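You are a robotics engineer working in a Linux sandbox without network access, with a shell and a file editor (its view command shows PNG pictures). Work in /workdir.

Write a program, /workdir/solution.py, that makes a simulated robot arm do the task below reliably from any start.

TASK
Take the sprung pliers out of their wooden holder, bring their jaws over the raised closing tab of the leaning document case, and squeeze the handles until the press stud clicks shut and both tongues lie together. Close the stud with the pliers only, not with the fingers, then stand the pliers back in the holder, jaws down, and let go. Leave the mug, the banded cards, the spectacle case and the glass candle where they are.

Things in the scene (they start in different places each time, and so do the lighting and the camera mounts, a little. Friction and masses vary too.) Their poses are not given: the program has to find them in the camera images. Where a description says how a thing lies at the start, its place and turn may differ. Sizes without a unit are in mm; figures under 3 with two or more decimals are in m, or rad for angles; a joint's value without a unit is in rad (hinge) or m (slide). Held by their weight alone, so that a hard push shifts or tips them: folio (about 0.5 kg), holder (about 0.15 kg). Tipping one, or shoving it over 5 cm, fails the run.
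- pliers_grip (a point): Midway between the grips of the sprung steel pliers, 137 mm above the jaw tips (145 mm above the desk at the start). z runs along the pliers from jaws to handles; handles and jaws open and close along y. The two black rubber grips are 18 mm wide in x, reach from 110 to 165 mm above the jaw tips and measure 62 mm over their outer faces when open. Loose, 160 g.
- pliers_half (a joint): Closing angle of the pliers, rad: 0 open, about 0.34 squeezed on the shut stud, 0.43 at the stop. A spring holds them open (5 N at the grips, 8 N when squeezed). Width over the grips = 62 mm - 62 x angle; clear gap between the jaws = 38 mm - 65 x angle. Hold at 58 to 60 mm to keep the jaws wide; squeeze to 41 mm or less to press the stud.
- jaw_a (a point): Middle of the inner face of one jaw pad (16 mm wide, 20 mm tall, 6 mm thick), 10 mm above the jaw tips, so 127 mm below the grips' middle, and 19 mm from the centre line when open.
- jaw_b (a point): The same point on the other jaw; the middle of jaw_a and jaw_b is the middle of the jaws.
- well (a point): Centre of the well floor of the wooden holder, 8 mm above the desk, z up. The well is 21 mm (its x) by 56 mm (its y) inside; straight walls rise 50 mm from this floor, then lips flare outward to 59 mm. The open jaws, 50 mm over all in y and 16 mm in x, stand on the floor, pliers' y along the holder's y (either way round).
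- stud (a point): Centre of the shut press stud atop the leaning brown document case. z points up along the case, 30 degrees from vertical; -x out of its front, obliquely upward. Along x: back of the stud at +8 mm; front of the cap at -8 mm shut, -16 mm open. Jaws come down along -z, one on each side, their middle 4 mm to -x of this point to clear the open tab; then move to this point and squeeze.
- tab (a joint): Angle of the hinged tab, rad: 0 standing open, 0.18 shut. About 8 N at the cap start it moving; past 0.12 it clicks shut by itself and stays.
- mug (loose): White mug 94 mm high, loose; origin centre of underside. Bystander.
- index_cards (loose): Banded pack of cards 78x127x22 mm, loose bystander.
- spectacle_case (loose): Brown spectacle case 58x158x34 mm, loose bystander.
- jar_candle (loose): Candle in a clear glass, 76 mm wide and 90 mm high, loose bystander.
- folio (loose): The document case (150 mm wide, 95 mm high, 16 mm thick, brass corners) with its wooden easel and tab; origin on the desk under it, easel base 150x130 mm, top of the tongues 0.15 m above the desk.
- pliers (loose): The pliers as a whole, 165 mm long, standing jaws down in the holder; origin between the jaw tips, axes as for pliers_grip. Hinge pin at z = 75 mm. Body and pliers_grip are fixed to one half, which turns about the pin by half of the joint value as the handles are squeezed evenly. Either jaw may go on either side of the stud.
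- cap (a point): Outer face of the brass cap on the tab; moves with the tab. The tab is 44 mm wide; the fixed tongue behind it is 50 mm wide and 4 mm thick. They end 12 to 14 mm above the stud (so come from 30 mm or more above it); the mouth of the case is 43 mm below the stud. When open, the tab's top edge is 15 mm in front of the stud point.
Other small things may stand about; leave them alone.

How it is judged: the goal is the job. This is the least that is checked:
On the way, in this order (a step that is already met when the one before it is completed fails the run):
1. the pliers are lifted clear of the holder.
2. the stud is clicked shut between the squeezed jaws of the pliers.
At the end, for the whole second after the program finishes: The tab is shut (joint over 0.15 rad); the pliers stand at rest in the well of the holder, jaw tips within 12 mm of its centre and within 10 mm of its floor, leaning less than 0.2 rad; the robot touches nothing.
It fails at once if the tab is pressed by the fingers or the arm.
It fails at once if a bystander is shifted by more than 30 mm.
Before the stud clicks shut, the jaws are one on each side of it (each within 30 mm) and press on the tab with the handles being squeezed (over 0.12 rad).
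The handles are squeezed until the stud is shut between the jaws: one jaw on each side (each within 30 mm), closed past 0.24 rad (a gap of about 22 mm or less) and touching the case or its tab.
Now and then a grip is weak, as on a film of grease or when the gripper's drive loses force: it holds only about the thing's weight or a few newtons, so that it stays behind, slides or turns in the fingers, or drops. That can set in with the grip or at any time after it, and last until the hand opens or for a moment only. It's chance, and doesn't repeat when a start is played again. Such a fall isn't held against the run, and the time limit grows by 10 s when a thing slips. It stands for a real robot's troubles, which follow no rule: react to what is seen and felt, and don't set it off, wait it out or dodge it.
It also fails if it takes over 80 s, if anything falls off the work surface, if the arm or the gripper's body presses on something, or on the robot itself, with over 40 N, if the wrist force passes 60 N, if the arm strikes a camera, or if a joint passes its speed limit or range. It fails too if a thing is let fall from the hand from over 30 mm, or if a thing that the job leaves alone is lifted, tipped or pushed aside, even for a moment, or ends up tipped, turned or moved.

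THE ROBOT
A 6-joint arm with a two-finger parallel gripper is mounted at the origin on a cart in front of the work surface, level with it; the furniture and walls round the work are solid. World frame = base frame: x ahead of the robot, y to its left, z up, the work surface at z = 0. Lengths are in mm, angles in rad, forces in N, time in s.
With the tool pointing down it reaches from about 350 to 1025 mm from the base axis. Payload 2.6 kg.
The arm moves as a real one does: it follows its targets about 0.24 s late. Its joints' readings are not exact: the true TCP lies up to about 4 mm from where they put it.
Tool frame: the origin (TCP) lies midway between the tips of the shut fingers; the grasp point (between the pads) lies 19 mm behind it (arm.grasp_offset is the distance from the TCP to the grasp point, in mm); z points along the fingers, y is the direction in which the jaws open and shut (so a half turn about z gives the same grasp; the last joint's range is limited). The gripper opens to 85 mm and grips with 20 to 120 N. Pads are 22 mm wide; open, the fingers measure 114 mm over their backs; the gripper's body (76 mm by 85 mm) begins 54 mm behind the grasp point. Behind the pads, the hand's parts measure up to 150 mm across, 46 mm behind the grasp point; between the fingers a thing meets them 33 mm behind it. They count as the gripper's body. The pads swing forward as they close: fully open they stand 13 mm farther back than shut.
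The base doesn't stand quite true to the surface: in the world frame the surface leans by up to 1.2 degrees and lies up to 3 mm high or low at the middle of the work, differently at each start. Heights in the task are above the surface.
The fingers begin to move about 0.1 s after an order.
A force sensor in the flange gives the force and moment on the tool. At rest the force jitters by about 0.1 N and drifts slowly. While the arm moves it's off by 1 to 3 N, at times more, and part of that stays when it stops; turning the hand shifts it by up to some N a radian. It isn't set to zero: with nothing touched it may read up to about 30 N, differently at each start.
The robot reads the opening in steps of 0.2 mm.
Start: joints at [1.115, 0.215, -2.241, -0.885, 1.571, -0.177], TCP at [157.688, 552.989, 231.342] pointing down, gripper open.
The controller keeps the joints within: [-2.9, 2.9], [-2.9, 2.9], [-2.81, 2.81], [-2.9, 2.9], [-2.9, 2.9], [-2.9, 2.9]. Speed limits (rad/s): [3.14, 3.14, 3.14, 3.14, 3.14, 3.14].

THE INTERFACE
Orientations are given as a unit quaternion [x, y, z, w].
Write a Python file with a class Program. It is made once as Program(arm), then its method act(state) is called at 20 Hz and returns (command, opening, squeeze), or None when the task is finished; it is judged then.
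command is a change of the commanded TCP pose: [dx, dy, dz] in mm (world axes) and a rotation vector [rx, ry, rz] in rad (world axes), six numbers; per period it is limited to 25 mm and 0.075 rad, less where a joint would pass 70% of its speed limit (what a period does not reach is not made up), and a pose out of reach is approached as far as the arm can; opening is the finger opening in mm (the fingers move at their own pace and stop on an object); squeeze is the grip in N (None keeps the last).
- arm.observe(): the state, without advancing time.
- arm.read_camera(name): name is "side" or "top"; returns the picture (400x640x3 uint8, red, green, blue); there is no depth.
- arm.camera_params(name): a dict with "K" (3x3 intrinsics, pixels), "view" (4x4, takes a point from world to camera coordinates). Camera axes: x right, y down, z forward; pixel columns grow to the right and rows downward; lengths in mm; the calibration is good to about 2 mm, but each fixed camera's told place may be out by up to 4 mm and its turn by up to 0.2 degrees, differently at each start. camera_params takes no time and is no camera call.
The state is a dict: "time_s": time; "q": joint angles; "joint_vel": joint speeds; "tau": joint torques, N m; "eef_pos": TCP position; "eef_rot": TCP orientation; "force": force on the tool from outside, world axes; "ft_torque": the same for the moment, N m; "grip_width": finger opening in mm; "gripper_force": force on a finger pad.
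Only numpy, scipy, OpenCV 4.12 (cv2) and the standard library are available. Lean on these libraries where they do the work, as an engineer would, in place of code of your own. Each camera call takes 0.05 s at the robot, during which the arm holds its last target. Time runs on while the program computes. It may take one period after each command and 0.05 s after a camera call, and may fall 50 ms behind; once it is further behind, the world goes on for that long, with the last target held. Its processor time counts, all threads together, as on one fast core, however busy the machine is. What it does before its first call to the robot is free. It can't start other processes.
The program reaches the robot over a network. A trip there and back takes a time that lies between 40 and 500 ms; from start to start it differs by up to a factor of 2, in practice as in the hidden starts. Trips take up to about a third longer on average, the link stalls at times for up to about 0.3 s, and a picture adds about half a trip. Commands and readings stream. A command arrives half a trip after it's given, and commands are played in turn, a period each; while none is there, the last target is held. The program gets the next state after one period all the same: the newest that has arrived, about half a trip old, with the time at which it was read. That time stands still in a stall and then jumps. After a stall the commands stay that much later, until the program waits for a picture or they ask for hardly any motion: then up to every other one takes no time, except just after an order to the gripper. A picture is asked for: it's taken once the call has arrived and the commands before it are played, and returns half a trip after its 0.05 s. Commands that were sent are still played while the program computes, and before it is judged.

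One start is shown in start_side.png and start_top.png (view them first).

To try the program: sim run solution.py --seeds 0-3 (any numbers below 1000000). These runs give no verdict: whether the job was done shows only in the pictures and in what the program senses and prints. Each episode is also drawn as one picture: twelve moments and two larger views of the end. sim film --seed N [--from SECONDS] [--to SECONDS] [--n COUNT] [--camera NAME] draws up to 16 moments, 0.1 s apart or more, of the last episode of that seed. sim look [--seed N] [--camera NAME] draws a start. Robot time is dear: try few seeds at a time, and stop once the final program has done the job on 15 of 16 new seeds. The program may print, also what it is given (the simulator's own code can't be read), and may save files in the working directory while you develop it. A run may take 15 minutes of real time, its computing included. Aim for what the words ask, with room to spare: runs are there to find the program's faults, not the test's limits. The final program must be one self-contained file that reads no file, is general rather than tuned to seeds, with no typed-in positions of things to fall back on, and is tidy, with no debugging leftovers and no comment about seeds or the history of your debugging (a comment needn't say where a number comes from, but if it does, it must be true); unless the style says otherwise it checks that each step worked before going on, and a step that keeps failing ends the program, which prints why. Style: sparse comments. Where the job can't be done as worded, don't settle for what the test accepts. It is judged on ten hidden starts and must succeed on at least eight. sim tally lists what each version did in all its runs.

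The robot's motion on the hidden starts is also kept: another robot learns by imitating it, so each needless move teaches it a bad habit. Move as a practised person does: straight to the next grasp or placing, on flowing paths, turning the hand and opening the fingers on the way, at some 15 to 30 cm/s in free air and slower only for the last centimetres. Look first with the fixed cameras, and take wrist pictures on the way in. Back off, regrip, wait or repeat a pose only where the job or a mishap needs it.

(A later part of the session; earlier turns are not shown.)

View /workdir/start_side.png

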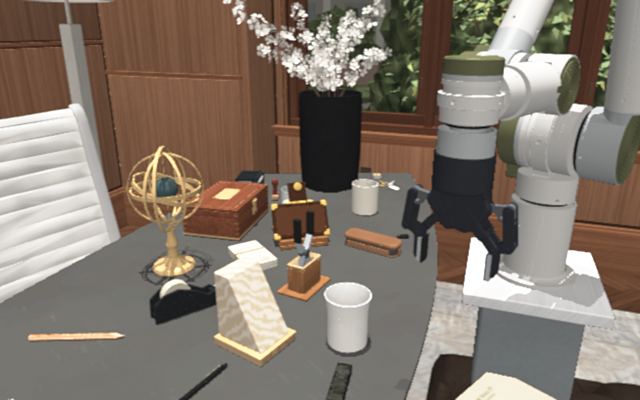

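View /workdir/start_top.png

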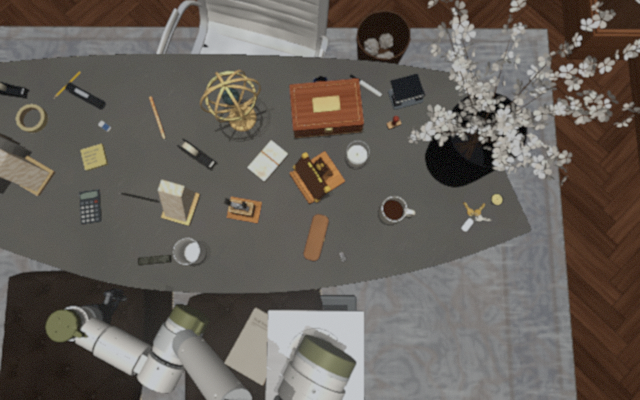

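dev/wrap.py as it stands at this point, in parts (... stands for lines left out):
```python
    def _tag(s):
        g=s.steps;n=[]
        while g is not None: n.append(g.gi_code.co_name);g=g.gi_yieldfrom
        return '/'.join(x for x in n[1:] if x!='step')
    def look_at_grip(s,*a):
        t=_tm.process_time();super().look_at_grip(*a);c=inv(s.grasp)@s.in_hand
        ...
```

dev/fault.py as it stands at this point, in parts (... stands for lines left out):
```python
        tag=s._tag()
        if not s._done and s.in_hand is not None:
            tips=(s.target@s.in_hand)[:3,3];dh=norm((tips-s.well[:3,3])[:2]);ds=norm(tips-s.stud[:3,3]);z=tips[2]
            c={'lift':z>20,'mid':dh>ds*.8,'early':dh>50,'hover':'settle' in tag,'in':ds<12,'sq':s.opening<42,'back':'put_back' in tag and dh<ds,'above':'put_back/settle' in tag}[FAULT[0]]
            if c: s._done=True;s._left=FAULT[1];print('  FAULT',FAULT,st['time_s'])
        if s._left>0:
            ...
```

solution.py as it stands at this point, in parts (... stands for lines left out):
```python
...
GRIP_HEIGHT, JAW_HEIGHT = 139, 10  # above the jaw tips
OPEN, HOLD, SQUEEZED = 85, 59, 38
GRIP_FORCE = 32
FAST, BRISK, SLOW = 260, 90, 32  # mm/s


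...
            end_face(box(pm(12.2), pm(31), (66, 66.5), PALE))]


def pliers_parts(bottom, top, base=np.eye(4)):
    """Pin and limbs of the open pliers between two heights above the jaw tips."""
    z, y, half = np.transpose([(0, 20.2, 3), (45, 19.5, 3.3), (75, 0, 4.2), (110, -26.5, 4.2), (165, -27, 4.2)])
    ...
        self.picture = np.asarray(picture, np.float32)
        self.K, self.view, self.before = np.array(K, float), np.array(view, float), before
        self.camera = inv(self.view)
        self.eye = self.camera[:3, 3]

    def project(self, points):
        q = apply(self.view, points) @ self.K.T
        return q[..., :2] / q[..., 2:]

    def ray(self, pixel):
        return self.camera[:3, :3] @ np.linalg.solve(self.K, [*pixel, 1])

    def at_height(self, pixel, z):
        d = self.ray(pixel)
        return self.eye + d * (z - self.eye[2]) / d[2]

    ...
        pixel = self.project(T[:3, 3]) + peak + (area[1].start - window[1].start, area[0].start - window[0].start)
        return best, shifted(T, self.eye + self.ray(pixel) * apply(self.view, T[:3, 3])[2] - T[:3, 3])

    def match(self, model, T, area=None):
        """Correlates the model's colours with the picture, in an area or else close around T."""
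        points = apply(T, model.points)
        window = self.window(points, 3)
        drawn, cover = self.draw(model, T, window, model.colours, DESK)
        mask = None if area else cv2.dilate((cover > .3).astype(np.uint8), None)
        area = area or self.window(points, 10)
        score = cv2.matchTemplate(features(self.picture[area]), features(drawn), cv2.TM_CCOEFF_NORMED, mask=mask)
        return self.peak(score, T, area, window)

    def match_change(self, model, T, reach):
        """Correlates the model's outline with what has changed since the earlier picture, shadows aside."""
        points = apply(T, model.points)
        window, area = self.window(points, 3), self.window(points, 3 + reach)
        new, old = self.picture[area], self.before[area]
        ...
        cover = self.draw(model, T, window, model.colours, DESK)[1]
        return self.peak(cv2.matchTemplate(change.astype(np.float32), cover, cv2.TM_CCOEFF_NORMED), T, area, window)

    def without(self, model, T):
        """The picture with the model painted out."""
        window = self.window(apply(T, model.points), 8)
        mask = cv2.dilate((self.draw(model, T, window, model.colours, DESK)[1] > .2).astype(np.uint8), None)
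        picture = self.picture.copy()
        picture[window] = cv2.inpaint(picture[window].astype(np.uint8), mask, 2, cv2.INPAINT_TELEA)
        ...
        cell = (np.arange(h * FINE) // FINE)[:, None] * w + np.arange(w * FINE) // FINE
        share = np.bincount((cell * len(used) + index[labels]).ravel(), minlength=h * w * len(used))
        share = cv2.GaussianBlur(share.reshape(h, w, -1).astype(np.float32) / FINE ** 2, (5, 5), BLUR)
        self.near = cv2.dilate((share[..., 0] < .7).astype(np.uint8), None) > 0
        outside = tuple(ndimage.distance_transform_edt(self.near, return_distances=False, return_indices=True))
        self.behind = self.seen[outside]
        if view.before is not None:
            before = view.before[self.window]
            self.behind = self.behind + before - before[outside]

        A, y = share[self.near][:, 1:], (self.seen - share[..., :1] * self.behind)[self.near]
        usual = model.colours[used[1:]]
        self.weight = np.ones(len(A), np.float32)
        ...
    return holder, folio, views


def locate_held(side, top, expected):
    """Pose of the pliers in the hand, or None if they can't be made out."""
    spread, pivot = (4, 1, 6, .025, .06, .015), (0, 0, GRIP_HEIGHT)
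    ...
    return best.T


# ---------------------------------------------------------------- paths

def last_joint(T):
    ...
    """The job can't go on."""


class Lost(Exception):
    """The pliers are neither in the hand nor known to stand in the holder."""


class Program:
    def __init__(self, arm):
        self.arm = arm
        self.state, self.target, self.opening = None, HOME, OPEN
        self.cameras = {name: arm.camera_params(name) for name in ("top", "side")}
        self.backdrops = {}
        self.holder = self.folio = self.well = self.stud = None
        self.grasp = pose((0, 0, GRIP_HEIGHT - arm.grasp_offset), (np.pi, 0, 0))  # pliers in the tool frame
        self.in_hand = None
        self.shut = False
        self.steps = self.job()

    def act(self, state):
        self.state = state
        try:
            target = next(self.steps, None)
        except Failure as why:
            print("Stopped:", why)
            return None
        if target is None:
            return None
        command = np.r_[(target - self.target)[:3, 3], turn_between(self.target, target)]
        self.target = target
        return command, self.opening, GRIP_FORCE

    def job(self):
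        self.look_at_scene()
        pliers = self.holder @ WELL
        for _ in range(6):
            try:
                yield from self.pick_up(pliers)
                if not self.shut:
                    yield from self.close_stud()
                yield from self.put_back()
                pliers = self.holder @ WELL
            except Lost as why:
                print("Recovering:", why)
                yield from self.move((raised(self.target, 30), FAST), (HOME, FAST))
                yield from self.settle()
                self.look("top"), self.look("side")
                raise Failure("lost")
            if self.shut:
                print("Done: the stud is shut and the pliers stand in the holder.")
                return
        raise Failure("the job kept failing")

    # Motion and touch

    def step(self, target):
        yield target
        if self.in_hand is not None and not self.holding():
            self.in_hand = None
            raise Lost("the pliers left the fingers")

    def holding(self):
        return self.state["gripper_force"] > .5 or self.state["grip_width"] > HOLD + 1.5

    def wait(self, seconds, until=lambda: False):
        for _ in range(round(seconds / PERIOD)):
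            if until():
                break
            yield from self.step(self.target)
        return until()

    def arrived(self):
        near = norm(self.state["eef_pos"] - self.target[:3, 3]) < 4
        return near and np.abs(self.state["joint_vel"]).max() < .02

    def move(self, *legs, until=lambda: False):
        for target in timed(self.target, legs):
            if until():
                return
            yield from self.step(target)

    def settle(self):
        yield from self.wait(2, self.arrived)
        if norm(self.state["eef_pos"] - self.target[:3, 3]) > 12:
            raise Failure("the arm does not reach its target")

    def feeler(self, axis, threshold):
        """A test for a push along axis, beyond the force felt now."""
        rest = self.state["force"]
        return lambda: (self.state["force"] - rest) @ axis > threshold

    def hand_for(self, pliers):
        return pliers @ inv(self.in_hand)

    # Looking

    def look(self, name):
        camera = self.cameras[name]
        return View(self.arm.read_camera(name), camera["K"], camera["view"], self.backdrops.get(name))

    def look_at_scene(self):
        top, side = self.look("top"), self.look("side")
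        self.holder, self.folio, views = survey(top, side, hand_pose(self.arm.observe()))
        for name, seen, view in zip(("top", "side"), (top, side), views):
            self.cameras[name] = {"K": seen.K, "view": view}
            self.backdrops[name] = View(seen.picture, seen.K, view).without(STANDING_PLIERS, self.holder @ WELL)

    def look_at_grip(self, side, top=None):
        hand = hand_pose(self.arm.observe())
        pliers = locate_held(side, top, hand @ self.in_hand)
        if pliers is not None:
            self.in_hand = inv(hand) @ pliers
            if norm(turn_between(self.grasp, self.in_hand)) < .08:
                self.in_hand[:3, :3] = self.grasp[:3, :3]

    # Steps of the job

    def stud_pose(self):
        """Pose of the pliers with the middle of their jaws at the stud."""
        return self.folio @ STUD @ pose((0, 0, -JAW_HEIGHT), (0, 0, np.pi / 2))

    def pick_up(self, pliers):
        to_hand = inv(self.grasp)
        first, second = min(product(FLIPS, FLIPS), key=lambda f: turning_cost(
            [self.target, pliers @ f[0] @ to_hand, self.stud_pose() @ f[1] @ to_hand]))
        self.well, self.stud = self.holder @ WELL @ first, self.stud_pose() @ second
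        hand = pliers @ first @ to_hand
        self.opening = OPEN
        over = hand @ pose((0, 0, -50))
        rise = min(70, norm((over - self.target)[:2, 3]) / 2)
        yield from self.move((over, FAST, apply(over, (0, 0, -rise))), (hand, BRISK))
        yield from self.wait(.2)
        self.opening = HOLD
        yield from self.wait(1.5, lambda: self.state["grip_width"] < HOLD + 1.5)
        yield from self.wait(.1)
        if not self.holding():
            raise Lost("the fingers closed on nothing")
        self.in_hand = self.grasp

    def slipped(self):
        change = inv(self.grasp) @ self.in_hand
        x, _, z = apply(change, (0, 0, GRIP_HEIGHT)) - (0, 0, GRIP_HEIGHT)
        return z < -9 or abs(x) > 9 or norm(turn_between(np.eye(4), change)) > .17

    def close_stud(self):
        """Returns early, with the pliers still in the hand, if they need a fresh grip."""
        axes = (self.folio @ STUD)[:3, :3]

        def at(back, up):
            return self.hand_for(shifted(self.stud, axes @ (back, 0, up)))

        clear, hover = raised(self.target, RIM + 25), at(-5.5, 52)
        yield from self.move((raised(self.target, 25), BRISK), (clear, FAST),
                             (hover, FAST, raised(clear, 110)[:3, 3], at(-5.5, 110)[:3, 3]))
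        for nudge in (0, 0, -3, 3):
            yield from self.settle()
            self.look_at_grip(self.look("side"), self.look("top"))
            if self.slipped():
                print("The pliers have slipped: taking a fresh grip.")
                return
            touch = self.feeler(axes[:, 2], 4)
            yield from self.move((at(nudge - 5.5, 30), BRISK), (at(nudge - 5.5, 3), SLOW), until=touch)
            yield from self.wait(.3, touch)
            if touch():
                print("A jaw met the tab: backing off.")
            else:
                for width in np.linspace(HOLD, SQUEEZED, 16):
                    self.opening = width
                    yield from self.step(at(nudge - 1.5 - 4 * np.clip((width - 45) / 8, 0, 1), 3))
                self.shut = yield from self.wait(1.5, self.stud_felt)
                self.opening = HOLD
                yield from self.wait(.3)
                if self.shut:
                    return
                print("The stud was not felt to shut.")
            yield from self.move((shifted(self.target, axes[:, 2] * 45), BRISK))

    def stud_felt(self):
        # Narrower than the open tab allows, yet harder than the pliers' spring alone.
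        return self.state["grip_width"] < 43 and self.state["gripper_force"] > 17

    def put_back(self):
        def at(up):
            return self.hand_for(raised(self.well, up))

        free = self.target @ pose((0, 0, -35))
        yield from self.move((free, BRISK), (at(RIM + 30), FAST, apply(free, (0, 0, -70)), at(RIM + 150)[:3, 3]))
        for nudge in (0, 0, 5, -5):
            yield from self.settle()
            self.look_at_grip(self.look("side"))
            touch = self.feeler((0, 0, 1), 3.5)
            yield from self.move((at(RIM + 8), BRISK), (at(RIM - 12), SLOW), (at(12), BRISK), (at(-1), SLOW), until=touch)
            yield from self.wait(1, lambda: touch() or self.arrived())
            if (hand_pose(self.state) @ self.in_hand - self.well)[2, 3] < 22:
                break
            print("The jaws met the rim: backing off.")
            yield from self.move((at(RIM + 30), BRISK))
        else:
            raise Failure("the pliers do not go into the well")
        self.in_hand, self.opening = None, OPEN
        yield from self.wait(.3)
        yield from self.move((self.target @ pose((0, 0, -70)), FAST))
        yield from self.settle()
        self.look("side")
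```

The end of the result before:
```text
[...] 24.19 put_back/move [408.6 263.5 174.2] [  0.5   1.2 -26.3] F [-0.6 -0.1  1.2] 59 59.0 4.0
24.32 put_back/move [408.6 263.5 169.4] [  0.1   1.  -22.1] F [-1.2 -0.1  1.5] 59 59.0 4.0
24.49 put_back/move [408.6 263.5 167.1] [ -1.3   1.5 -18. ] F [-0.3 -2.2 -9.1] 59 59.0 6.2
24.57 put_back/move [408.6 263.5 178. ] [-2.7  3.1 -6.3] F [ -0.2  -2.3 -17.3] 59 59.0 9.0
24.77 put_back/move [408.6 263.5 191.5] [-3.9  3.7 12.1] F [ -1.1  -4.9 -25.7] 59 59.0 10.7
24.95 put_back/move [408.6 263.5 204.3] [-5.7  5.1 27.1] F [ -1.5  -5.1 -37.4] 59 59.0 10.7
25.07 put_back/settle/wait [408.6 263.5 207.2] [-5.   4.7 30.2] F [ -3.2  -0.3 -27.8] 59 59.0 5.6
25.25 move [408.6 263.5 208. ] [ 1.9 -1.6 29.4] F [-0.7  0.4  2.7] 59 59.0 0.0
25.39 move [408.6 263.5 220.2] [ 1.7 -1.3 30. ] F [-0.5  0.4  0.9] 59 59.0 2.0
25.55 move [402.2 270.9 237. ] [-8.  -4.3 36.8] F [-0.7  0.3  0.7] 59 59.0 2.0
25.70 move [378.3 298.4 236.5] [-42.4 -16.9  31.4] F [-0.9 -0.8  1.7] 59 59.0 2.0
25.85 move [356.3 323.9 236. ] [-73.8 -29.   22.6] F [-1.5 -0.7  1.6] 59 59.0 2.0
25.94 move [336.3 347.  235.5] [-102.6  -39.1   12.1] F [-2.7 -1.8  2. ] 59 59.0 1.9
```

View /workdir/pics/part_1_1.png

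View /workdir/pics/part_2_2.png

```bash
cd /workdir; cat > dev/last.py <<'E'
import sys,pickle,glob;sys.path.insert(0,'.')
from solution import *
rows=[]
for f in sys.argv[1:]:
    log,pics,bd=pickle.load(open(f,'rb'))
    for p in pics[-2:]:
        rows.append(cv2.resize(p['im'][110:280,190:450] if p['name']=='top' else p['im'][140:310,190:450],None,fx=2,fy=2,interpolation=cv2.INTER_CUBIC))
cv2.imwrite('pics/A.png',np.vstack([np.hstack(rows[i:i+2]) for i in range(0,len(rows),2)])[...,::-1])
E
python3 dev/last.py data/r_{22549983,22546379,22583527,22581200}.pkl
```

View /workdir/pics/A.png

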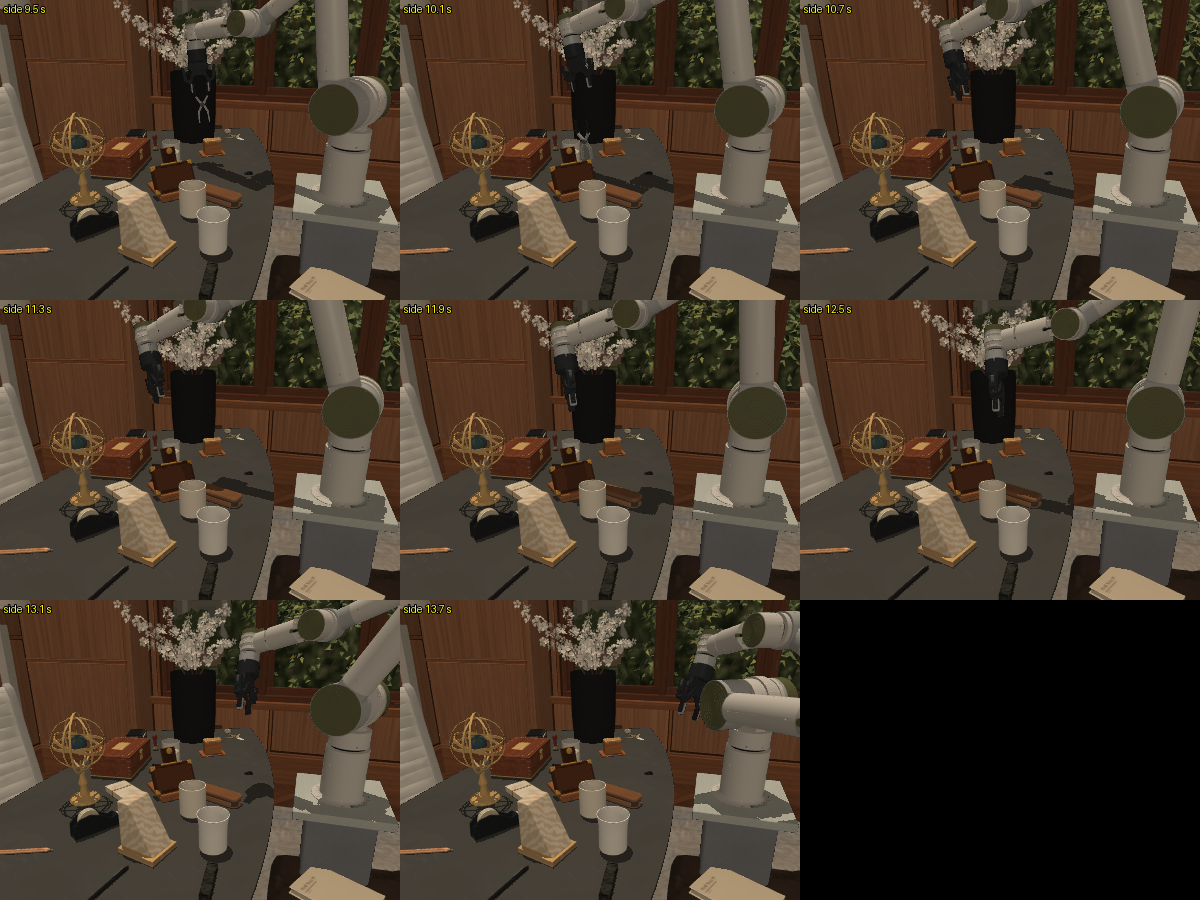

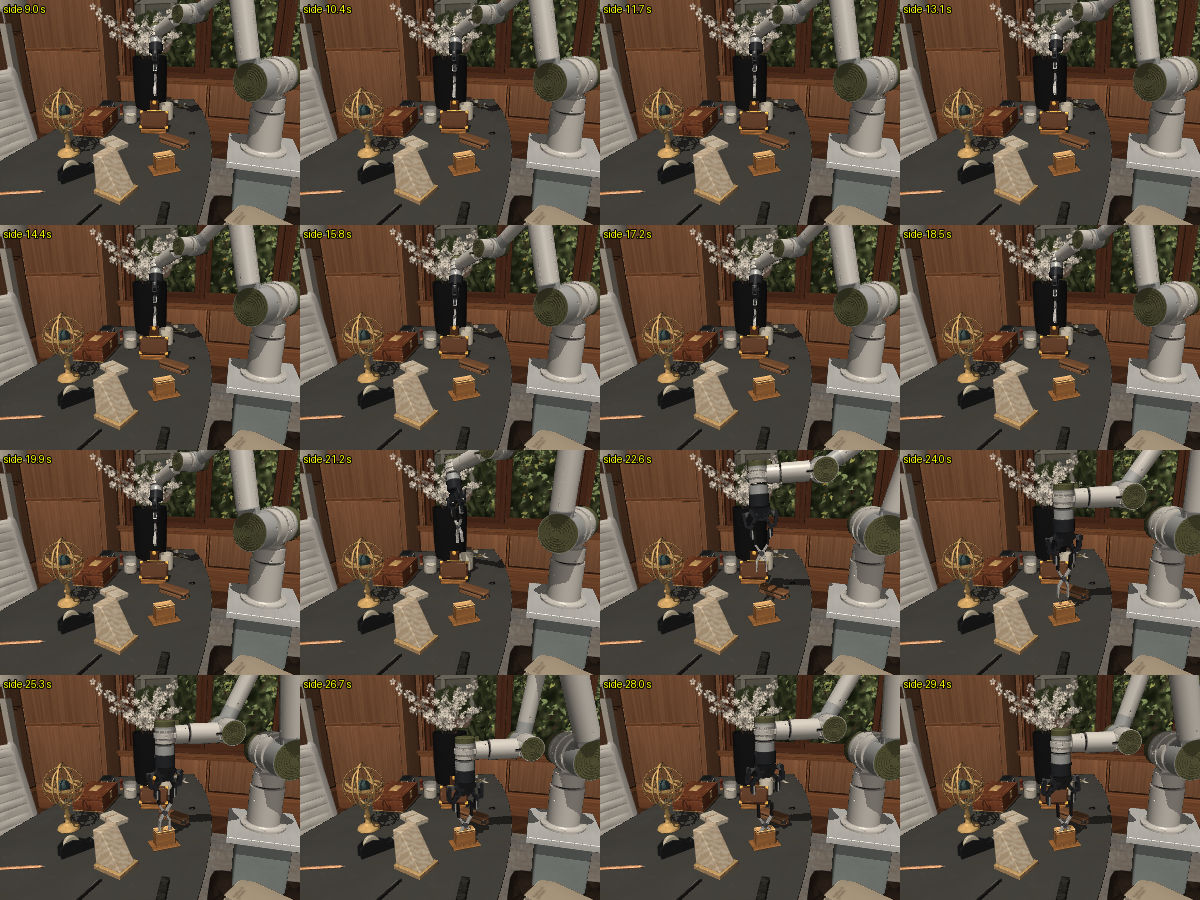

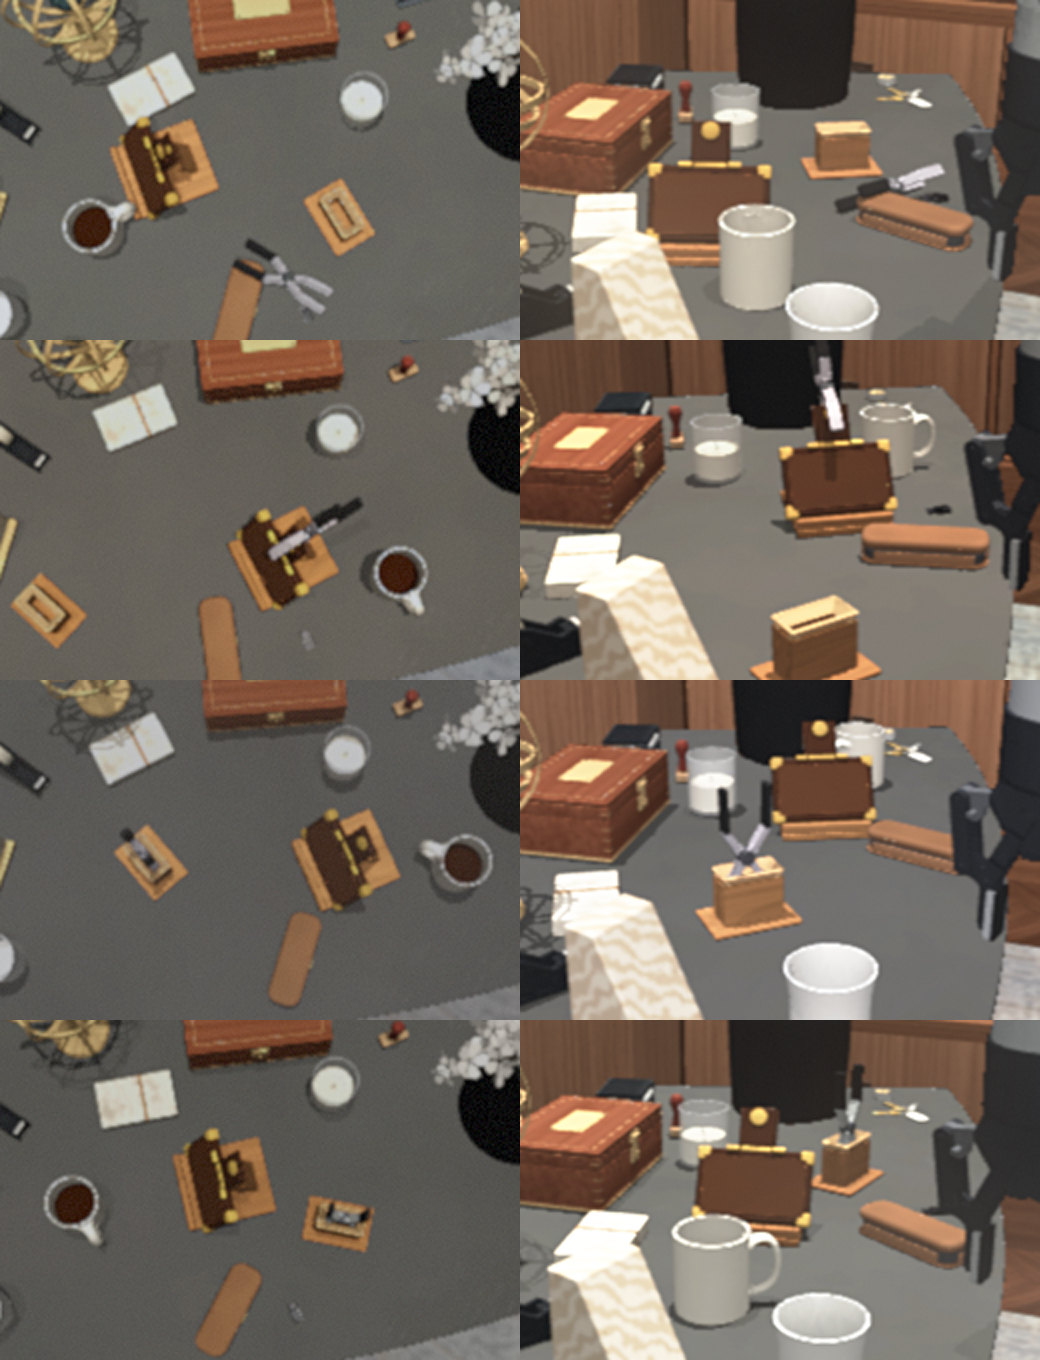

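```bash
cd /workdir; python3 - <<'E'
s=open('solution.py').read()
def cut(a,b,new):
    global s
    i=s.index(a);j=s.index(b,i) if b else len(s);s=s[:i]+new+s[j:]
def rep(a,b):
    global s
    assert a in s,a
    s=s.replace(a,b)

rep("FAST, BRISK, SLOW = 260, 90, 32  # mm/s","FAST, BRISK, SLOW, CREEP = 260, 90, 32, 18  # mm/s\nUP = np.array([0, 0, 1.])")
cut("def pliers_parts","    levels =",'''# Height above the jaw tips, offset from the centre line and half thickness of one half of the pliers.
LIMB = np.transpose([(0, 20.2, 3), (45, 19.5, 3.3), (75, 0, 4.2), (110, -26.5, 4.2), (165, -27, 4.2)])


def pliers_parts(bottom, top, base=np.eye(4)):
    """Pin and limbs of the open pliers between two heights above the jaw tips."""
    z, y, half = LIMB
''')
rep('''        self.eye = self.camera[:3, 3]
''','''        self.eye = self.camera[:3, 3]
        self.hidden = np.zeros(self.picture.shape[:2], bool)
        if before is not None:
            # What is new, shadows aside, is the arm where it is broad and may be the pliers where it is thin.
            shadow = np.clip((self.picture * before).sum(2) / (1 + (before * before).sum(2)), .55, 1.03)
            new = np.minimum(norm(self.picture - shadow[..., None] * before, axis=2) / 30, 1)
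            broad = cv2.morphologyEx(np.uint8(new > .5), cv2.MORPH_OPEN, np.ones((19, 19), np.uint8))
            self.hidden = cv2.dilate(broad, None) > 0
            new *= ~self.hidden
            self.thin = cv2.GaussianBlur(new, None, 1) - .7 * cv2.GaussianBlur(new, None, 5)
''')
cut("    def peak(","    def without(",'''    def match(self, model, T, area=None):
        """Correlates the model's colours with the picture, in an area or else close around T."""
        points = apply(T, model.points)
        window = self.window(points, 3)
        drawn, cover = self.draw(model, T, window, model.colours, DESK)
        mask = None if area else cv2.dilate(np.uint8(cover > .3), None)
        area = area or self.window(points, 10)
        score = cv2.matchTemplate(features(self.picture[area]), features(drawn), cv2.TM_CCOEFF_NORMED, mask=mask)
        _, best, _, peak = cv2.minMaxLoc(np.nan_to_num(score, posinf=0))
        pixel = self.project(T[:3, 3]) + peak + (area[1].start - window[1].start, area[0].start - window[0].start)
        return best, shifted(T, self.eye + self.ray(pixel) * apply(self.view, T[:3, 3])[2] - T[:3, 3])

''')
rep("cv2.dilate((self.draw(model, T, window, model.colours, DESK)[1] > .2).astype(np.uint8), None)","cv2.dilate(np.uint8(self.draw(model, T, window, model.colours, DESK)[1] > .2), None)")
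rep("cv2.dilate((share[..., 0] < .7).astype(np.uint8), None)","cv2.dilate(np.uint8(share[..., 0] < .7), None)")
rep('''            self.behind = self.behind + before - before[outside]
''','''            self.behind = self.behind + before - before[outside]
        self.near &= ~view.hidden[self.window]
''')
cut("def locate_held","# ---------------------------------------------------------------- paths",'''def evidence(views, model, T):
    return sum(max(Comparison(view, model, T).evidence, 0) for view in views)


def refine(views, model, T, spread, pivot=(0, 0, GRIP_HEIGHT)):
    """Fits the pose to those of the views that show the model."""
    views = [view for view in views if Comparison(view, model, T).presence > .1]
    return fit(views, model, T, spread, pivot, 6) if views else T


def variations(T, shifts, turns, pivot=(0, 0, GRIP_HEIGHT)):
    """Poses around T for all combinations of the given shifts and turns along x, y and z."""
    grid = np.array(list(product(*shifts, *turns)), float)
    moves = np.tile(np.eye(4), (len(grid), 1, 1))
    moves[:, :3, :3] = Rotation.from_rotvec(grid[:, 3:]).as_matrix()
    moves[:, :3, 3] = grid[:, :3] + pivot - moves[:, :3, :3] @ pivot
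    return T @ moves


def likeliest(views, model, poses, count):
    """The poses of the pliers, distinct from each other, whose limbs best cover thin new things in the views."""
    limbs = np.array([(0, side * np.interp(z, LIMB[0], LIMB[1]), z)
                      for z in np.arange(2, model.points[:, 2].max() - 6, 8) for side in (-1, 1)])
    points = limbs @ poses[:, :3, :3].transpose(0, 2, 1) + poses[:, None, :3, 3]
    score = sum(ndimage.map_coordinates(view.thin, view.project(points).T[::-1], order=1).mean(0) for view in views)
    chosen = []
    for _ in range(count):
        i = np.argmax(score)
        chosen.append(poses[i])
        score[norm(points - points[i], axis=2).max(1) < 12] = -1
    return chosen


def locate_held(views, expected, as_grasped):
    """Pose of the pliers in the hand: near the expected one, unless a slipped one fits clearly better."""
    best = refine(views, HELD_PLIERS, expected, (4, 1, 5, .025, .05, .015))
    laid = [Comparison(view, HELD_PLIERS, best) for view in views]
    if any(c.presence < least and c.near.sum() > 80 for c, least in zip(laid, (.72, .55))):
        slips = variations(as_grasped, ([-6, 0, 6], [0], np.arange(-40, 13, 4)),
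                           (np.arange(-.3, .31, .05), np.arange(-.8, .81, .04), [0]))
        guesses = [best] + likeliest(views, HELD_PLIERS, slips, 3)
        fits = [refine(views, HELD_PLIERS, T, (4, 1.5, 8, .08, .08, .04)) for T in guesses]
        other = max(fits, key=lambda T: evidence(views, HELD_PLIERS, T))
        if evidence(views, HELD_PLIERS, other) > 1.12 * evidence(views, HELD_PLIERS, best) + 10:
            return other
    return best


def locate_dropped(side, top, well, stud):
    """Pose of pliers that stand in the holder, sit astride the tab or lie about, or None."""
    views = side, top
    small, wide = np.arange(-8, 9, 4), np.arange(-.6, .61, .1)
    guesses = [well]
    guesses += likeliest(views, PLIERS, variations(
        well, (small, small, np.arange(0, 61, 6)), (wide / 2, wide / 2, [0]), (0, 0, 0)), 2)
    guesses += likeliest(views, PLIERS, variations(
        stud, (3 * small, small, np.arange(-48, 1, 6)), (wide, wide, [0]), (0, 0, 50)), 2)

    rows, cols = top.window(rect((280, 900), pm(560), 0), 0)
    spots = np.argwhere(top.thin[rows, cols] > .25)[:, ::-1] + (cols.start, rows.start)
    if len(spots):
        pins = np.array([top.at_height(spot, 8) for spot in spots[::1 + len(spots) // 600]])
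        flat = variations(pose(r=(0, -np.pi / 2, 0)) @ pose((0, 0, -75)), ([0], [0], [0]),
                          (np.arange(0, 2 * np.pi, .1), [0], [0]), (0, 0, 75))
        for T in likeliest([top], PLIERS, np.concatenate([shifted(flat, pin) for pin in pins]), 2):
            propped = np.concatenate([variations(top.lowered(T, z), ([0], [0], [0]), ([-.05, 0, .05], wide, wide), (0, 0, 75))
                                      for z in range(8, 70, 6)])
            guesses += [T] + likeliest(views, PLIERS, propped, 2)
    guesses.sort(key=lambda T: -evidence(views, PLIERS, T))
    fits = [refine(views, PLIERS, T, (6, 6, 6, .1, .1, .1), (0, 0, 75)) for T in guesses[:4]]
    best = max(fits, key=lambda T: evidence(views, PLIERS, T))
    return best if max(Comparison(view, PLIERS, best).presence for view in views) > .35 else None


''')
cut("class Lost","",'''class Lost(Exception):
    """The pliers are not in the hand."""


class Program:
    def __init__(self, arm):
        self.arm = arm
        self.state, self.target, self.opening = None, HOME, OPEN
        self.cameras = {name: arm.camera_params(name) for name in ("top", "side")}
        self.backdrops = {}
        self.holder = self.folio = None
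        self.well = self.stud = None  # poses for the pliers, the way round that suits the wrist
        self.grasp = pose((0, 0, GRIP_HEIGHT - arm.grasp_offset), (np.pi, 0, 0))  # the pliers in the tool frame
        self.in_hand = None  # the same as last seen, while they are held
        self.empty_periods = 0
        self.shut = False
        self.steps = self.job()

    def act(self, state):
        self.state = state
        try:
            target = next(self.steps, None)
        except Failure as why:
            print("Stopped:", why)
            return None
        if target is None:
            return None
        command = np.r_[(target - self.target)[:3, 3], turn_between(self.target, target)]
        self.target = target
        return command, self.opening, GRIP_FORCE

    def job(self):
        self.look_at_scene()
        pliers = self.holder @ WELL
        for _ in range(5):
            try:
                if self.seated(pliers):
                    yield from self.pick_up(pliers, BRISK)
                    yield from self.close_stud()
                else:
                    yield from self.retrieve(pliers)
                sure = yield from self.put_back()
            except Lost as why:
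                print("Recovering:", why)
                sure, self.in_hand = False, None
                yield from self.move((self.target @ pose((0, 0, -50)), FAST))
            pliers = yield from self.find_pliers(sure)
            if self.shut and self.seated(pliers):
                print("Done: the stud is shut and the pliers stand in the holder.")
                return
        raise Failure("the pliers were taken up five times without finishing the job")

    # Motion and touch

    def step(self, target):
        yield target
        self.empty_periods = self.empty_periods + 1 if self.in_hand is not None and not self.holding() else 0
        if self.empty_periods > 4:
            raise Lost("the pliers left the fingers")

    def holding(self):
        return self.state["gripper_force"] > .3 or self.state["grip_width"] > HOLD + 1.5

    def arrived(self):
        near = norm(self.state["eef_pos"] - self.target[:3, 3]) < 4
        return near and np.abs(self.state["joint_vel"]).max() < .02

    def wait(self, seconds, until=lambda: False):
        for _ in range(round(seconds / PERIOD)):
            if until():
                break
            yield from self.step(self.target)
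        return until()

    def settle(self):
        yield from self.wait(2, self.arrived)
        if norm(self.state["eef_pos"] - self.target[:3, 3]) > 12:
            raise Failure("the arm does not reach its target")

    def move(self, *legs):
        for target in timed(self.target, legs):
            yield from self.step(target)

    def probe(self, *legs, force, linger):
        """Moves along the legs unless the tool meets something; then it stops where it was, and returns True."""
        rest, axis = self.state["force"], -legs[-1][0][:3, 2]
        for target in [*timed(self.target, legs), *[legs[-1][0]] * round(linger / PERIOD)]:
            if (self.state["force"] - rest) @ axis > force:
                lead = max(0, (self.state["eef_pos"] - self.target[:3, 3]) @ axis)
                count = int(lead / 12) + 1
                for _ in range(count):
                    yield from self.step(shifted(self.target, axis * lead / count))
                return True
            if target is self.target and self.arrived():
                break
            yield from self.step(target)
        return False

    def slip(self):
        """How far the grips have moved in the fingers since the grasp, and how far they have turned."""
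        change = inv(self.grasp) @ self.in_hand
        return norm(apply(change, (0, 0, GRIP_HEIGHT)) - (0, 0, GRIP_HEIGHT)), norm(turn_between(np.eye(4), change))

    def slipped(self):
        shift, turn = self.slip()
        return shift > 11 or turn > .12

    def hand_for(self, pliers):
        """The tool pose that brings the jaws to a pose of the pliers; a slight turn in the fingers is let be."""
        held = self.in_hand.copy()
        if self.slip()[1] < .08:
            held[:3, :3] = self.grasp[:3, :3]
        return pliers @ inv(held)

    # Looking

    def look(self, name):
        camera = self.cameras[name]
        return View(self.arm.read_camera(name), camera["K"], camera["view"], self.backdrops.get(name))

    def look_at_scene(self):
        top, side = self.look("top"), self.look("side")
        self.holder, self.folio, views = survey(top, side, hand_pose(self.arm.observe()))
        for name, seen, view in zip(("top", "side"), (top, side), views):
            self.cameras[name] = {"K": seen.K, "view": view}
            self.backdrops[name] = View(seen.picture, seen.K, view).without(STANDING_PLIERS, self.holder @ WELL)

    def look_at_grip(self, *names):
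        yield from self.settle()
        views = [self.look(name) for name in names]
        self.state = self.arm.observe()
        if not self.holding():
            raise Lost("the pliers left the fingers")
        hand = hand_pose(self.state)
        self.in_hand = inv(hand) @ locate_held(views, hand @ self.in_hand, hand @ self.grasp)

    def seated(self, pliers):
        x, y, z = apply(inv(self.holder @ WELL), pliers[:3, 3])
        return np.hypot(x, y) < 10 and abs(z) < 7 and pliers[2, 2] > np.cos(.16)

    def find_pliers(self, sure):
        """Pose of the pliers, first sought in the holder. sure: they were felt to stand on the well's floor."""
        well = self.holder @ WELL
        yield from self.settle()
        side = self.look("side")
        pliers = refine([side], STANDING_PLIERS, well, (3, 3, 5, .03, .03, .02), (0, 0, 0))
        if Comparison(side, STANDING_PLIERS, pliers).presence > .45:
            if self.seated(pliers):
                return well if norm(apply(inv(well) @ pliers, (0, 0, GRIP_HEIGHT))[:2]) < 5 else pliers
        elif sure:
            return well

        aside = min((HOME @ flip for flip in FLIPS), key=lambda T: turning_cost([self.target, T]))
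        via = self.target[:3, 3] + (0, 0, 120), (470, 300, 380)
        yield from self.move((aside, FAST, *via))
        yield from self.settle()
        side, top = self.look("side"), self.look("top")
        bare = [View(view.picture, view.K, view.view) for view in (top, side)]
        self.holder, self.folio = (
            refine(bare, model, bare[0].lowered(bare[0].match(model, T)[1], T[2, 3]), (6, 6, .5, .002, .002, .15), (0, 0, 0))
            for model, T in ((EMPTY_HOLDER, self.holder), (FOLIO, self.folio)))
        pliers = locate_dropped(side, top, self.holder @ WELL, self.stud_pose())
        if pliers is None:
            raise Failure("the pliers are nowhere to be seen")
        return pliers

    # Steps of the job

    def stud_pose(self):
        """Pose of the pliers with the middle of their jaws at the stud."""
        return self.folio @ STUD @ pose((0, 0, -JAW_HEIGHT), (0, 0, np.pi / 2))

    def close_fingers(self):
        self.opening = HOLD
        yield from self.wait(1.5, lambda: self.state["grip_width"] < HOLD + 1.5)
        yield from self.wait(.1)
        if not self.holding():
            raise Lost("the fingers closed on nothing")
        self.in_hand = self.grasp

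    def pick_up(self, pliers, speed):
        to_hand = inv(self.grasp)
        first, second = min(product(FLIPS, FLIPS), key=lambda f: turning_cost(
            [self.target, pliers @ f[0] @ to_hand, self.stud_pose() @ f[1] @ to_hand]))
        hand = pliers @ first @ to_hand
        self.stud = self.stud_pose() @ second
        self.well = min((self.holder @ WELL @ flip for flip in FLIPS), key=lambda T: norm(turn_between(T @ to_hand, hand)))
        self.opening = OPEN
        over = hand @ pose((0, 0, -50))
        rise = min(70, norm((over - self.target)[:2, 3]) / 2)
        yield from self.move((over, FAST, apply(over, (0, 0, -rise))), (hand, speed))
        yield from self.wait(.2)
        yield from self.close_fingers()

    def retrieve(self, pliers):
        """Takes up pliers that are not in the well, so that they hang jaws down."""
        grips, across, along = apply(pliers, (0, 0, 137)), pliers[:3, 1], pliers[:3, 2]
        standing = along[2] > .5
        if standing:
            hand = pliers @ inv(self.grasp)
        elif abs(across[2]) < .7:
            down = across * across[2] - UP
            down /= norm(down)
            hand = np.eye(4)
            hand[:3] = np.c_[np.cross(across, down), across, down, grips + 9 * down]
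        else:
            raise Failure("the pliers lie on edge and can't be grasped")
        if not 350 < norm(hand[:2, 3]) < 900:
            raise Failure("the pliers lie out of reach")
        to_hand = inv(self.grasp)
        hand, self.well = min(product([hand @ flip for flip in FLIPS], [self.holder @ WELL @ flip for flip in FLIPS]),
                              key=lambda T: turning_cost([self.target, T[0], T[1] @ to_hand]))
        self.opening = OPEN if standing else 80
        over = hand @ pose((0, 0, -70 if standing else -150))
        yield from self.move((over, FAST, (*over[:2, 3], 330)), (hand @ pose((0, 0, -50 if standing else -35)), BRISK))
        yield from self.settle()
        if (yield from self.probe((hand, SLOW if standing else CREEP), force=4, linger=1)):
            if norm((self.target - hand)[:3, 3]) > 9:
                raise Lost("the fingers met something on the way to the pliers")
            yield from self.move((self.target @ pose((0, 0, -3 if standing else -6)), SLOW))
        yield from self.close_fingers()
        if standing:
            yield from self.move((self.target @ pose((0, 0, -45)), BRISK))
            return
        # The grips are swung up about the jaw tips, so that the pliers turn between the pads.
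        tips = grips - 137 * along
        level = np.eye(4)
        level[:3, :3] = self.target[:3, :3]
        top = upright((tips[0], tips[1], tips[2] + 125), self.target) @ pose(r=(np.pi, 0, 0))
        here = self.target[:3, 3]
        yield from self.move((top, BRISK, here + 75 * UP, top[:3, 3] + .55 * (here - tips) * (1, 1, 0)))
        yield from self.move((raised(top, 130), FAST))

    def close_stud(self):
        """Returns early, the pliers still in the hand, if they need a fresh grip."""
        axes = (self.folio @ STUD)[:3, :3]

        def at(back, up):
            return self.hand_for(shifted(self.stud, axes @ (back, 0, up)))

        clear = raised(self.target, RIM + 25)
        yield from self.move((raised(self.target, 25), BRISK), (clear, FAST),
                             (at(-5.5, 52), FAST, raised(clear, 110)[:3, 3], at(-5.5, 110)[:3, 3]))
        for back in (-5.5, -5.5, -9, -2):
            yield from self.look_at_grip("side", "top")
            if self.slipped():
                print("The pliers have slipped: taking a fresh grip.")
                return
            if (yield from self.probe((at(back, 32), BRISK), (at(back, 3), SLOW), force=4, linger=.3)):
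                print("A jaw met the tab: backing off.")
            else:
                # As the tab gives way, the hand follows it back to the stud's centre.
                for self.opening in np.linspace(HOLD, SQUEEZED, 16):
                    yield from self.step(at(back + np.interp(self.opening, (45, 53), (4, 0)), 3))
                self.shut = yield from self.wait(1.2, self.stud_felt)
                weak = self.state["grip_width"] > 43
                self.opening = HOLD
                yield from self.wait(.3)
                if self.shut:
                    return
                if weak:
                    print("The fingers could not squeeze the handles: taking a fresh grip.")
                    return
                print("Nothing was felt between the jaws: backing off.")
            yield from self.move((at(back, 52), BRISK))
        print("The jaws keep missing the stud: taking a fresh grip.")

    def stud_felt(self):
        # Narrower than the open tab allows, yet harder than the pliers' spring alone.
        return self.state["grip_width"] < 43 and self.state["gripper_force"] > 17

    def put_back(self):
        """Returns whether the pliers went down to the well's floor without a hitch."""
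        aside = np.zeros(3)

        def at(up):
            return self.hand_for(shifted(self.well, aside + up * UP))

        free = self.target @ pose((0, 0, -35))
        yield from self.move((free, BRISK), (at(RIM + 32), FAST, apply(free, (0, 0, -70)), at(RIM + 150)[:3, 3]))
        for attempt, nudge in enumerate((0, 0, 6, -6)):
            yield from self.look_at_grip("side")
            doubtful = attempt > 0 or self.slipped()
            if doubtful:
                # The side camera can't tell depth, so that is where to try; narrowed jaws find the well more easily.
                aside = nudge * inv(self.cameras["side"]["view"])[:3, 2] * (1, 1, 0)
                yield from self.move((at(RIM + 25), BRISK))
                yield from self.look_at_grip("side")
                self.opening = 48
                met = yield from self.probe((at(RIM + 20), BRISK), (at(25), SLOW), force=3.5, linger=.4)
                self.opening = HOLD
                if not met:
                    yield from self.probe((at(-6), CREEP), force=3.5, linger=1)
            else:
                yield from self.probe((at(RIM + 10), BRISK), (at(RIM - 12), SLOW), (at(14), 70), (at(-1), SLOW),
                                      force=3.5, linger=1)
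            height = (self.target @ self.in_hand - self.well)[2, 3]
            if height < 22:
                break
            print("The jaws met the rim: backing off.")
            yield from self.move((at(RIM + 32), BRISK))
        else:
            raise Failure("the pliers do not go into the well")
        self.in_hand, self.opening = None, OPEN
        yield from self.wait(.3)
        yield from self.move((self.target @ pose((0, 0, -70)), FAST))
        return height < 6 and not doubtful
''')
open('solution.py','w').write(s)
w=open('dev/wrap.py').read()
i=w.index("    def look_at_grip");j=w.index("    def act")
w=w[:i]+'''    def look(s,n):
        v=super().look(n);s._views=(getattr(s,'_views',[])+[v])[-2:];return v
    def look_at_grip(s,*a):
        yield from super().look_at_grip(*a)
        c=inv(s.grasp)@s.in_hand;s._pics[-1]['fit']=T=hand_pose(s.state)@s.in_hand
        if len(a)>1: s._pics[-2]['fit']=T
        print('  t=%.1f'%s.state['time_s'],'tips',c[:3,3],'turn',np.degrees(turn_between(np.eye(4),c)),'pres',[round(float(Comparison(v,HELD_PLIERS,T).presence),2) for v in s._views[-len(a):]])
    def find_pliers(s,sure):
        n=len(s._pics);T=yield from super().find_pliers(sure);k=min(2,len(s._pics)-n)
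        for p in s._pics[-k:]: p['fit']=T
        print('  t=%.1f'%s.arm.observe()['time_s'],'found',sure,k,(inv(s.holder@WELL)@T)[:3,3],'axis x10',T[:3,2]*10,'z',round(T[2,3]),[round(float(Comparison(v,PLIERS if k>1 else STANDING_PLIERS,T).presence),2) for v in s._views[-k:]])
        return T
'''+w[j:]
w=w.replace("if x!='step'","if x not in('step','find_pliers_')")
open('dev/wrap.py','w').write(w)
E
sed -i "s#'above':'put_back/settle' in tag#'above':'put_back/look' in tag#" dev/fault.py
cat > dev/fits.py <<'E'
import sys,pickle,glob;sys.path.insert(0,'.')
from solution import *
L=[]
for f in sys.argv[1:]:
    log,pics,bd=pickle.load(open(f,'rb'))
    for p in pics[2:]:
        v=View(p['im'],p['cam']['K'],p['cam']['view']);T=p.get('fit',p['holder']@WELL);u=np.round(v.project(apply(T,(0,0,70))))
        im=cv2.resize(cv2.getRectSubPix(p['im'],(101,101),tuple(u)),(303,303),interpolation=cv2.INTER_CUBIC)
        if 'fit' in p:
            for k in(-1,1):
                for z in (0,22,45,75,110,165):
                    q=(v.project(apply(T,(0,k*np.interp(z,LIMB[0],LIMB[1]),z)))-u)*3+151;cv2.circle(im,tuple(np.round(q).astype(int)),2,(0,255,0),-1)
        cv2.putText(im,'%s %.1f'%(f[-8:-4],p['st']['time_s']),(3,14),0,.5,(255,255,0));L.append(im)
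L+=[L[0]*0]*(-len(L)%5)
cv2.imwrite('pics/A.png',np.vstack([np.hstack(L[i:i+5]) for i in range(0,len(L),5)])[...,::-1])
E
cat > dev/t6.py <<'E'
import sys,pickle,glob,time;sys.path.insert(0,'.')
from solution import *
np.set_printoptions(precision=1,suppress=True,linewidth=200)
G=pose((0,0,139-18.7),(np.pi,0,0))
for f in sorted(glob.glob('data/r_*')):
    log,pics,bd=pickle.load(open(f,'rb'));V=lambda p:View(p['im'],p['cam']['K'],p['cam']['view'],bd[p['name']]);ih=G;o=[]
    for i,p in enumerate(pics):
        if p['name']!='side' or i<2: continue
        two=i+1<len(pics) and pics[i+1]['name']=='top' and p['in_hand'] is not None
        t=time.process_time();vs=[V(q) for q in pics[i:i+1+two]]
        if p['in_hand'] is not None:
            H=hand_pose(pics[i+two]['st']);T=locate_held(vs,H@ih,H@G);ih=inv(H)@T;c=inv(G)@ih
            o.append(f"{c[:3,3]} {np.degrees(turn_between(np.eye(4),c))} {[round(float(Comparison(v,HELD_PLIERS,T).presence),2) for v in vs]} {time.process_time()-t:.2f}")
        elif pics[i-1]['name']=='top' and pics[i-1]['in_hand'] is None:
            W=p['holder']@WELL;vs=[V(p),V(pics[i-1])];T=locate_dropped(*vs,W,p['folio']@STUD@pose((0,0,-10),(0,0,np.pi/2)))
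            o.append('DROP none' if T is None else f"DROP {(inv(W)@T)[:3,3]} {T[:3,2]*10} {T[:3,0]*10} z{T[2,3]:.0f} {[round(float(Comparison(v,PLIERS,T).presence),2) for v in vs]} {time.process_time()-t:.2f}")
        else:
            W=p['holder']@WELL;T=refine(vs,STANDING_PLIERS,W,(3,3,5,.03,.03,.02),(0,0,0));ih=G
            o.append(f"STAND {(inv(W)@T)[:3,3]} {np.arccos(T[2,2]):.2f} {Comparison(vs[0],STANDING_PLIERS,T).presence:.2f}")
    print(f[-12:-4],' | '.join(o))
E
python3 dev/t6.py
```

```text
22268025 [ 2.5 -3.6 -1.4] [-1.1 -0.3  1.7] [0.81, 0.69] 0.10 | [ 0.7  1.6 -4.4] [1.1 0.4 1. ] [0.86] 0.05 | STAND [ 1.4  0.1 -0.6] 0.01 0.72
22268754 [-0.9 -1.3 -1.2] [-0.6  1.1 -1. ] [0.77, 0.75] 0.11 | [ 3.7 -2.8 -1.4] [-1.2 -0.5  0.4] [0.72] 0.43 | STAND [-0.   3.6  1. ] 0.02 0.64
22269986 [ 4.  -1.2 -1.2] [-0.  -1.4 -1.1] [0.79, 0.65] 0.09 | [ 1.4 -2.4 -1.1] [-0.3 -2.   0.3] [0.73] 0.06 | STAND [2.4 0.2 1.4] 0.00 0.74
22270759 [ 3.2 -2.7 -1.3] [-0.8  0.3 -1. ] [0.82, 0.75] 0.10 | [ 0.5 -1.  -3.3] [0.  1.3 0.2] [0.8] 0.05 | STAND [-4.3  2.8 -2.5] 0.03 0.70
22322545 [ 2.   1.5 -2.8] [ 0.4 -0.8 -0.7] [0.84, 0.66] 0.09 | [ 0.4  5.2 -2.6] [ 1.9 -0.6 -0.2] [0.83] 0.05 | STAND [1.3 0.5 0.8] 0.02 0.74
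22323571 [-1.4 -0.7 -1.5] [-0.4 -0.3  0.4] [0.86, 0.61] 0.09 | [ 3.6 -2.3 -1. ] [-1.3 -1.8  0.6] [0.75] 0.07 | STAND [0.8 4.7 1. ] 0.02 0.76
22325226 [ 2.4 -0.1 -0.1] [-0.4 -0.5  1.4] [0.82, 0.66] 0.09 | [ 4.3 -2.3 -0.3] [-1.1 -2.1  1. ] [0.72] 0.36 | STAND [-0.6  1.1  0.9] 0.03 0.74
22326260 [-4.3 -0.6 -2.3] [ 0.1  0.4 -0.6] [0.84, 0.72] 0.09 | [-1.   3.7 -2.2] [ 1.  -0.2  0.3] [0.76] 0.05 | STAND [-0.2 -0.4 -0.1] 0.02 0.71
22350104 [ 2.1 -2.9 -2.4] [-0.8  0.4  0.6] [0.82, 0.68] 0.10 | [ 1.6 -2.9 -4.6] [-0.7  0.6  0. ] [0.62] 0.36 | STAND [-2.4 -2.7 -1.6] 0.03 0.81
22350308 [-1.4  1.3 -2.3] [-0.1  0.3  0.2] [0.84, 0.71] 0.10 | [ 2.8  0.2 -2.2] [-0.9 -1.  -0.2] [0.77] 0.06 | STAND [3.9 0.9 0.7] 0.02 0.72
22353103 [ 1.2  0.6 -0.7] [-0.   0.3 -0.7] [0.84, 0.65] 0.09 | [-1.4  1.7 -2.2] [ 0.5  1.1 -0.5] [0.73] 0.05 | STAND [ 1.4  0.7 -0.5] 0.02 0.75
22353503 [ 0.9  2.3 -1.6] [ 0.6 -0.8 -1.5] [0.79, 0.66] 0.09 | [-1.4  0.8 -1.4] [0.1 0.2 0.4] [0.75] 0.07 | STAND [-4.7  4.  -3.6] 0.02 0.71
22376099 [ 0.9 -0.2 -2. ] [-0.6  0.9 -0.1] [0.83, 0.72] 0.10 | [-5.6 -0.8 -2.8] [-0.6  3.9 -1.4] [0.76] 0.05 | STAND [3.4 1.4 1. ] 0.02 0.62
22377440 [ 1.6 -2.7 -1.7] [-1.1 -0.4 -0.3] [0.86, 0.38] 0.57 | [-0.6  2.1 -2.2] [0.7 0.5 0.8] [0.63] 0.36 | STAND [-1.2  3.5 -2. ] 0.02 0.81
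22378913 [ 3.3  1.5 -2.1] [ 0.7 -1.4 -1.1] [0.78, 0.75] 0.10 | [ 0.8  1.2 -3.3] [0.7 0.2 1.1] [0.8] 0.06 | STAND [-0.7  3.6 -0.1] 0.04 0.84
22384483 [-1.5 -2.2  0.1] [-0.8 -0.8 -0.1] [0.86, 0.74] 0.09 | [-3.1 -0.  -2.1] [-0.4  0.3  0.3] [0.76] 0.06 | STAND [-3.8  4.3 -2.6] 0.02 0.82
22483739 [  4.1 -15.1 -25.7] [-5.8 -0.3  1.1] [0.8, 0.41] 0.51 | [  3.4 -23.1 -26.2] [-7.9  0.1  0.8] [0.81, 0.61] 0.09 | [ -0.1 -30.2 -21.7] [-10.3   1.3   0.5] [0.81, 0.62] 0.09 | [ -1.4 -26.2 -25.1] [-8.6  1.8 -0.2] [0.88] 0.05 | STAND [ 0.7  0.3 -1.1] 0.01 0.71 | [ 2.4 -1.6 -2. ] [-0.2  0.1  1.2] [0.82, 0.67] 0.09 | [ 2.4  0.6 -4. ] [ 0.7 -0.4 -0. ] [0.87] 0.05 | STAND [ 2.3  0.5 -1.8] 0.01 0.72
22520058 [ -0.  -13.4  -6.7] [-4.9  0.2  0.5] [0.78, 0.33] 0.53 | [ 0.2 -1.2 -5.9] [-0.5  0.7 -1.4] [0.76, 0.8] 0.10 | [ 5.5 -2.  -6.2] [-0.9 -1.5  0.9] [0.78] 0.06 | [ 2.7  1.3 -2.3] [ 0.2 -0.1  0.6] [-2.01, 0.76] 0.40 | DROP [-266.   148.3   70.3] [ 3.1  7.4 -6. ] [-1.   6.6  7.5] z77 [0.01, 0.42] 1.63
22546379 [-1.5 -1.3 -1.4] [-0.6 -0.3  0.3] [0.86, 0.6] 0.09 | DROP [-317.7  245.4  101.2] [ 3.4 -6.5  6.8] [ 8.9  4.5 -0.1] z113 [0.79, 0.81] 1.63
22549983 [-4.3 -0.9 -2.3] [-0.2  0.3 -0.5] [0.84, 0.72] 0.09 | DROP [ 95.9 113.6  17.4] [5.2 8.6 0.2] [ 5.5 -3.5  7.6] z26 [0.75, 0.8] 1.68
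22581200 [ 1.9  1.6 -2.6] [ 0.3 -0.9 -0.7] [0.84, 0.66] 0.09 | [ 1.5  0.2 -4.4] [-0.2 -0.2 -0.7] [-2.31, 0.37] 0.40 | DROP [ 4.8  0.5 -1.2] [ 0.2 -0.  10. ] [-9.8  2.   0.2] z6 [0.54, 0.63] 1.39
22583527 [ 2.6  0.7 -0.3] [ 0.4 -0.9  1.5] [0.82, 0.65] 0.08 | [ 1.  -1.5 -4.5] [-0.3 -1.1  1.4] [-5.63, 0.37] 0.35 | DROP [-2.2  6.1  0.7] [-0.   0.4 10. ] [-6.2  7.8 -0.3] z9 [0.65, 0.7] 1.26
```

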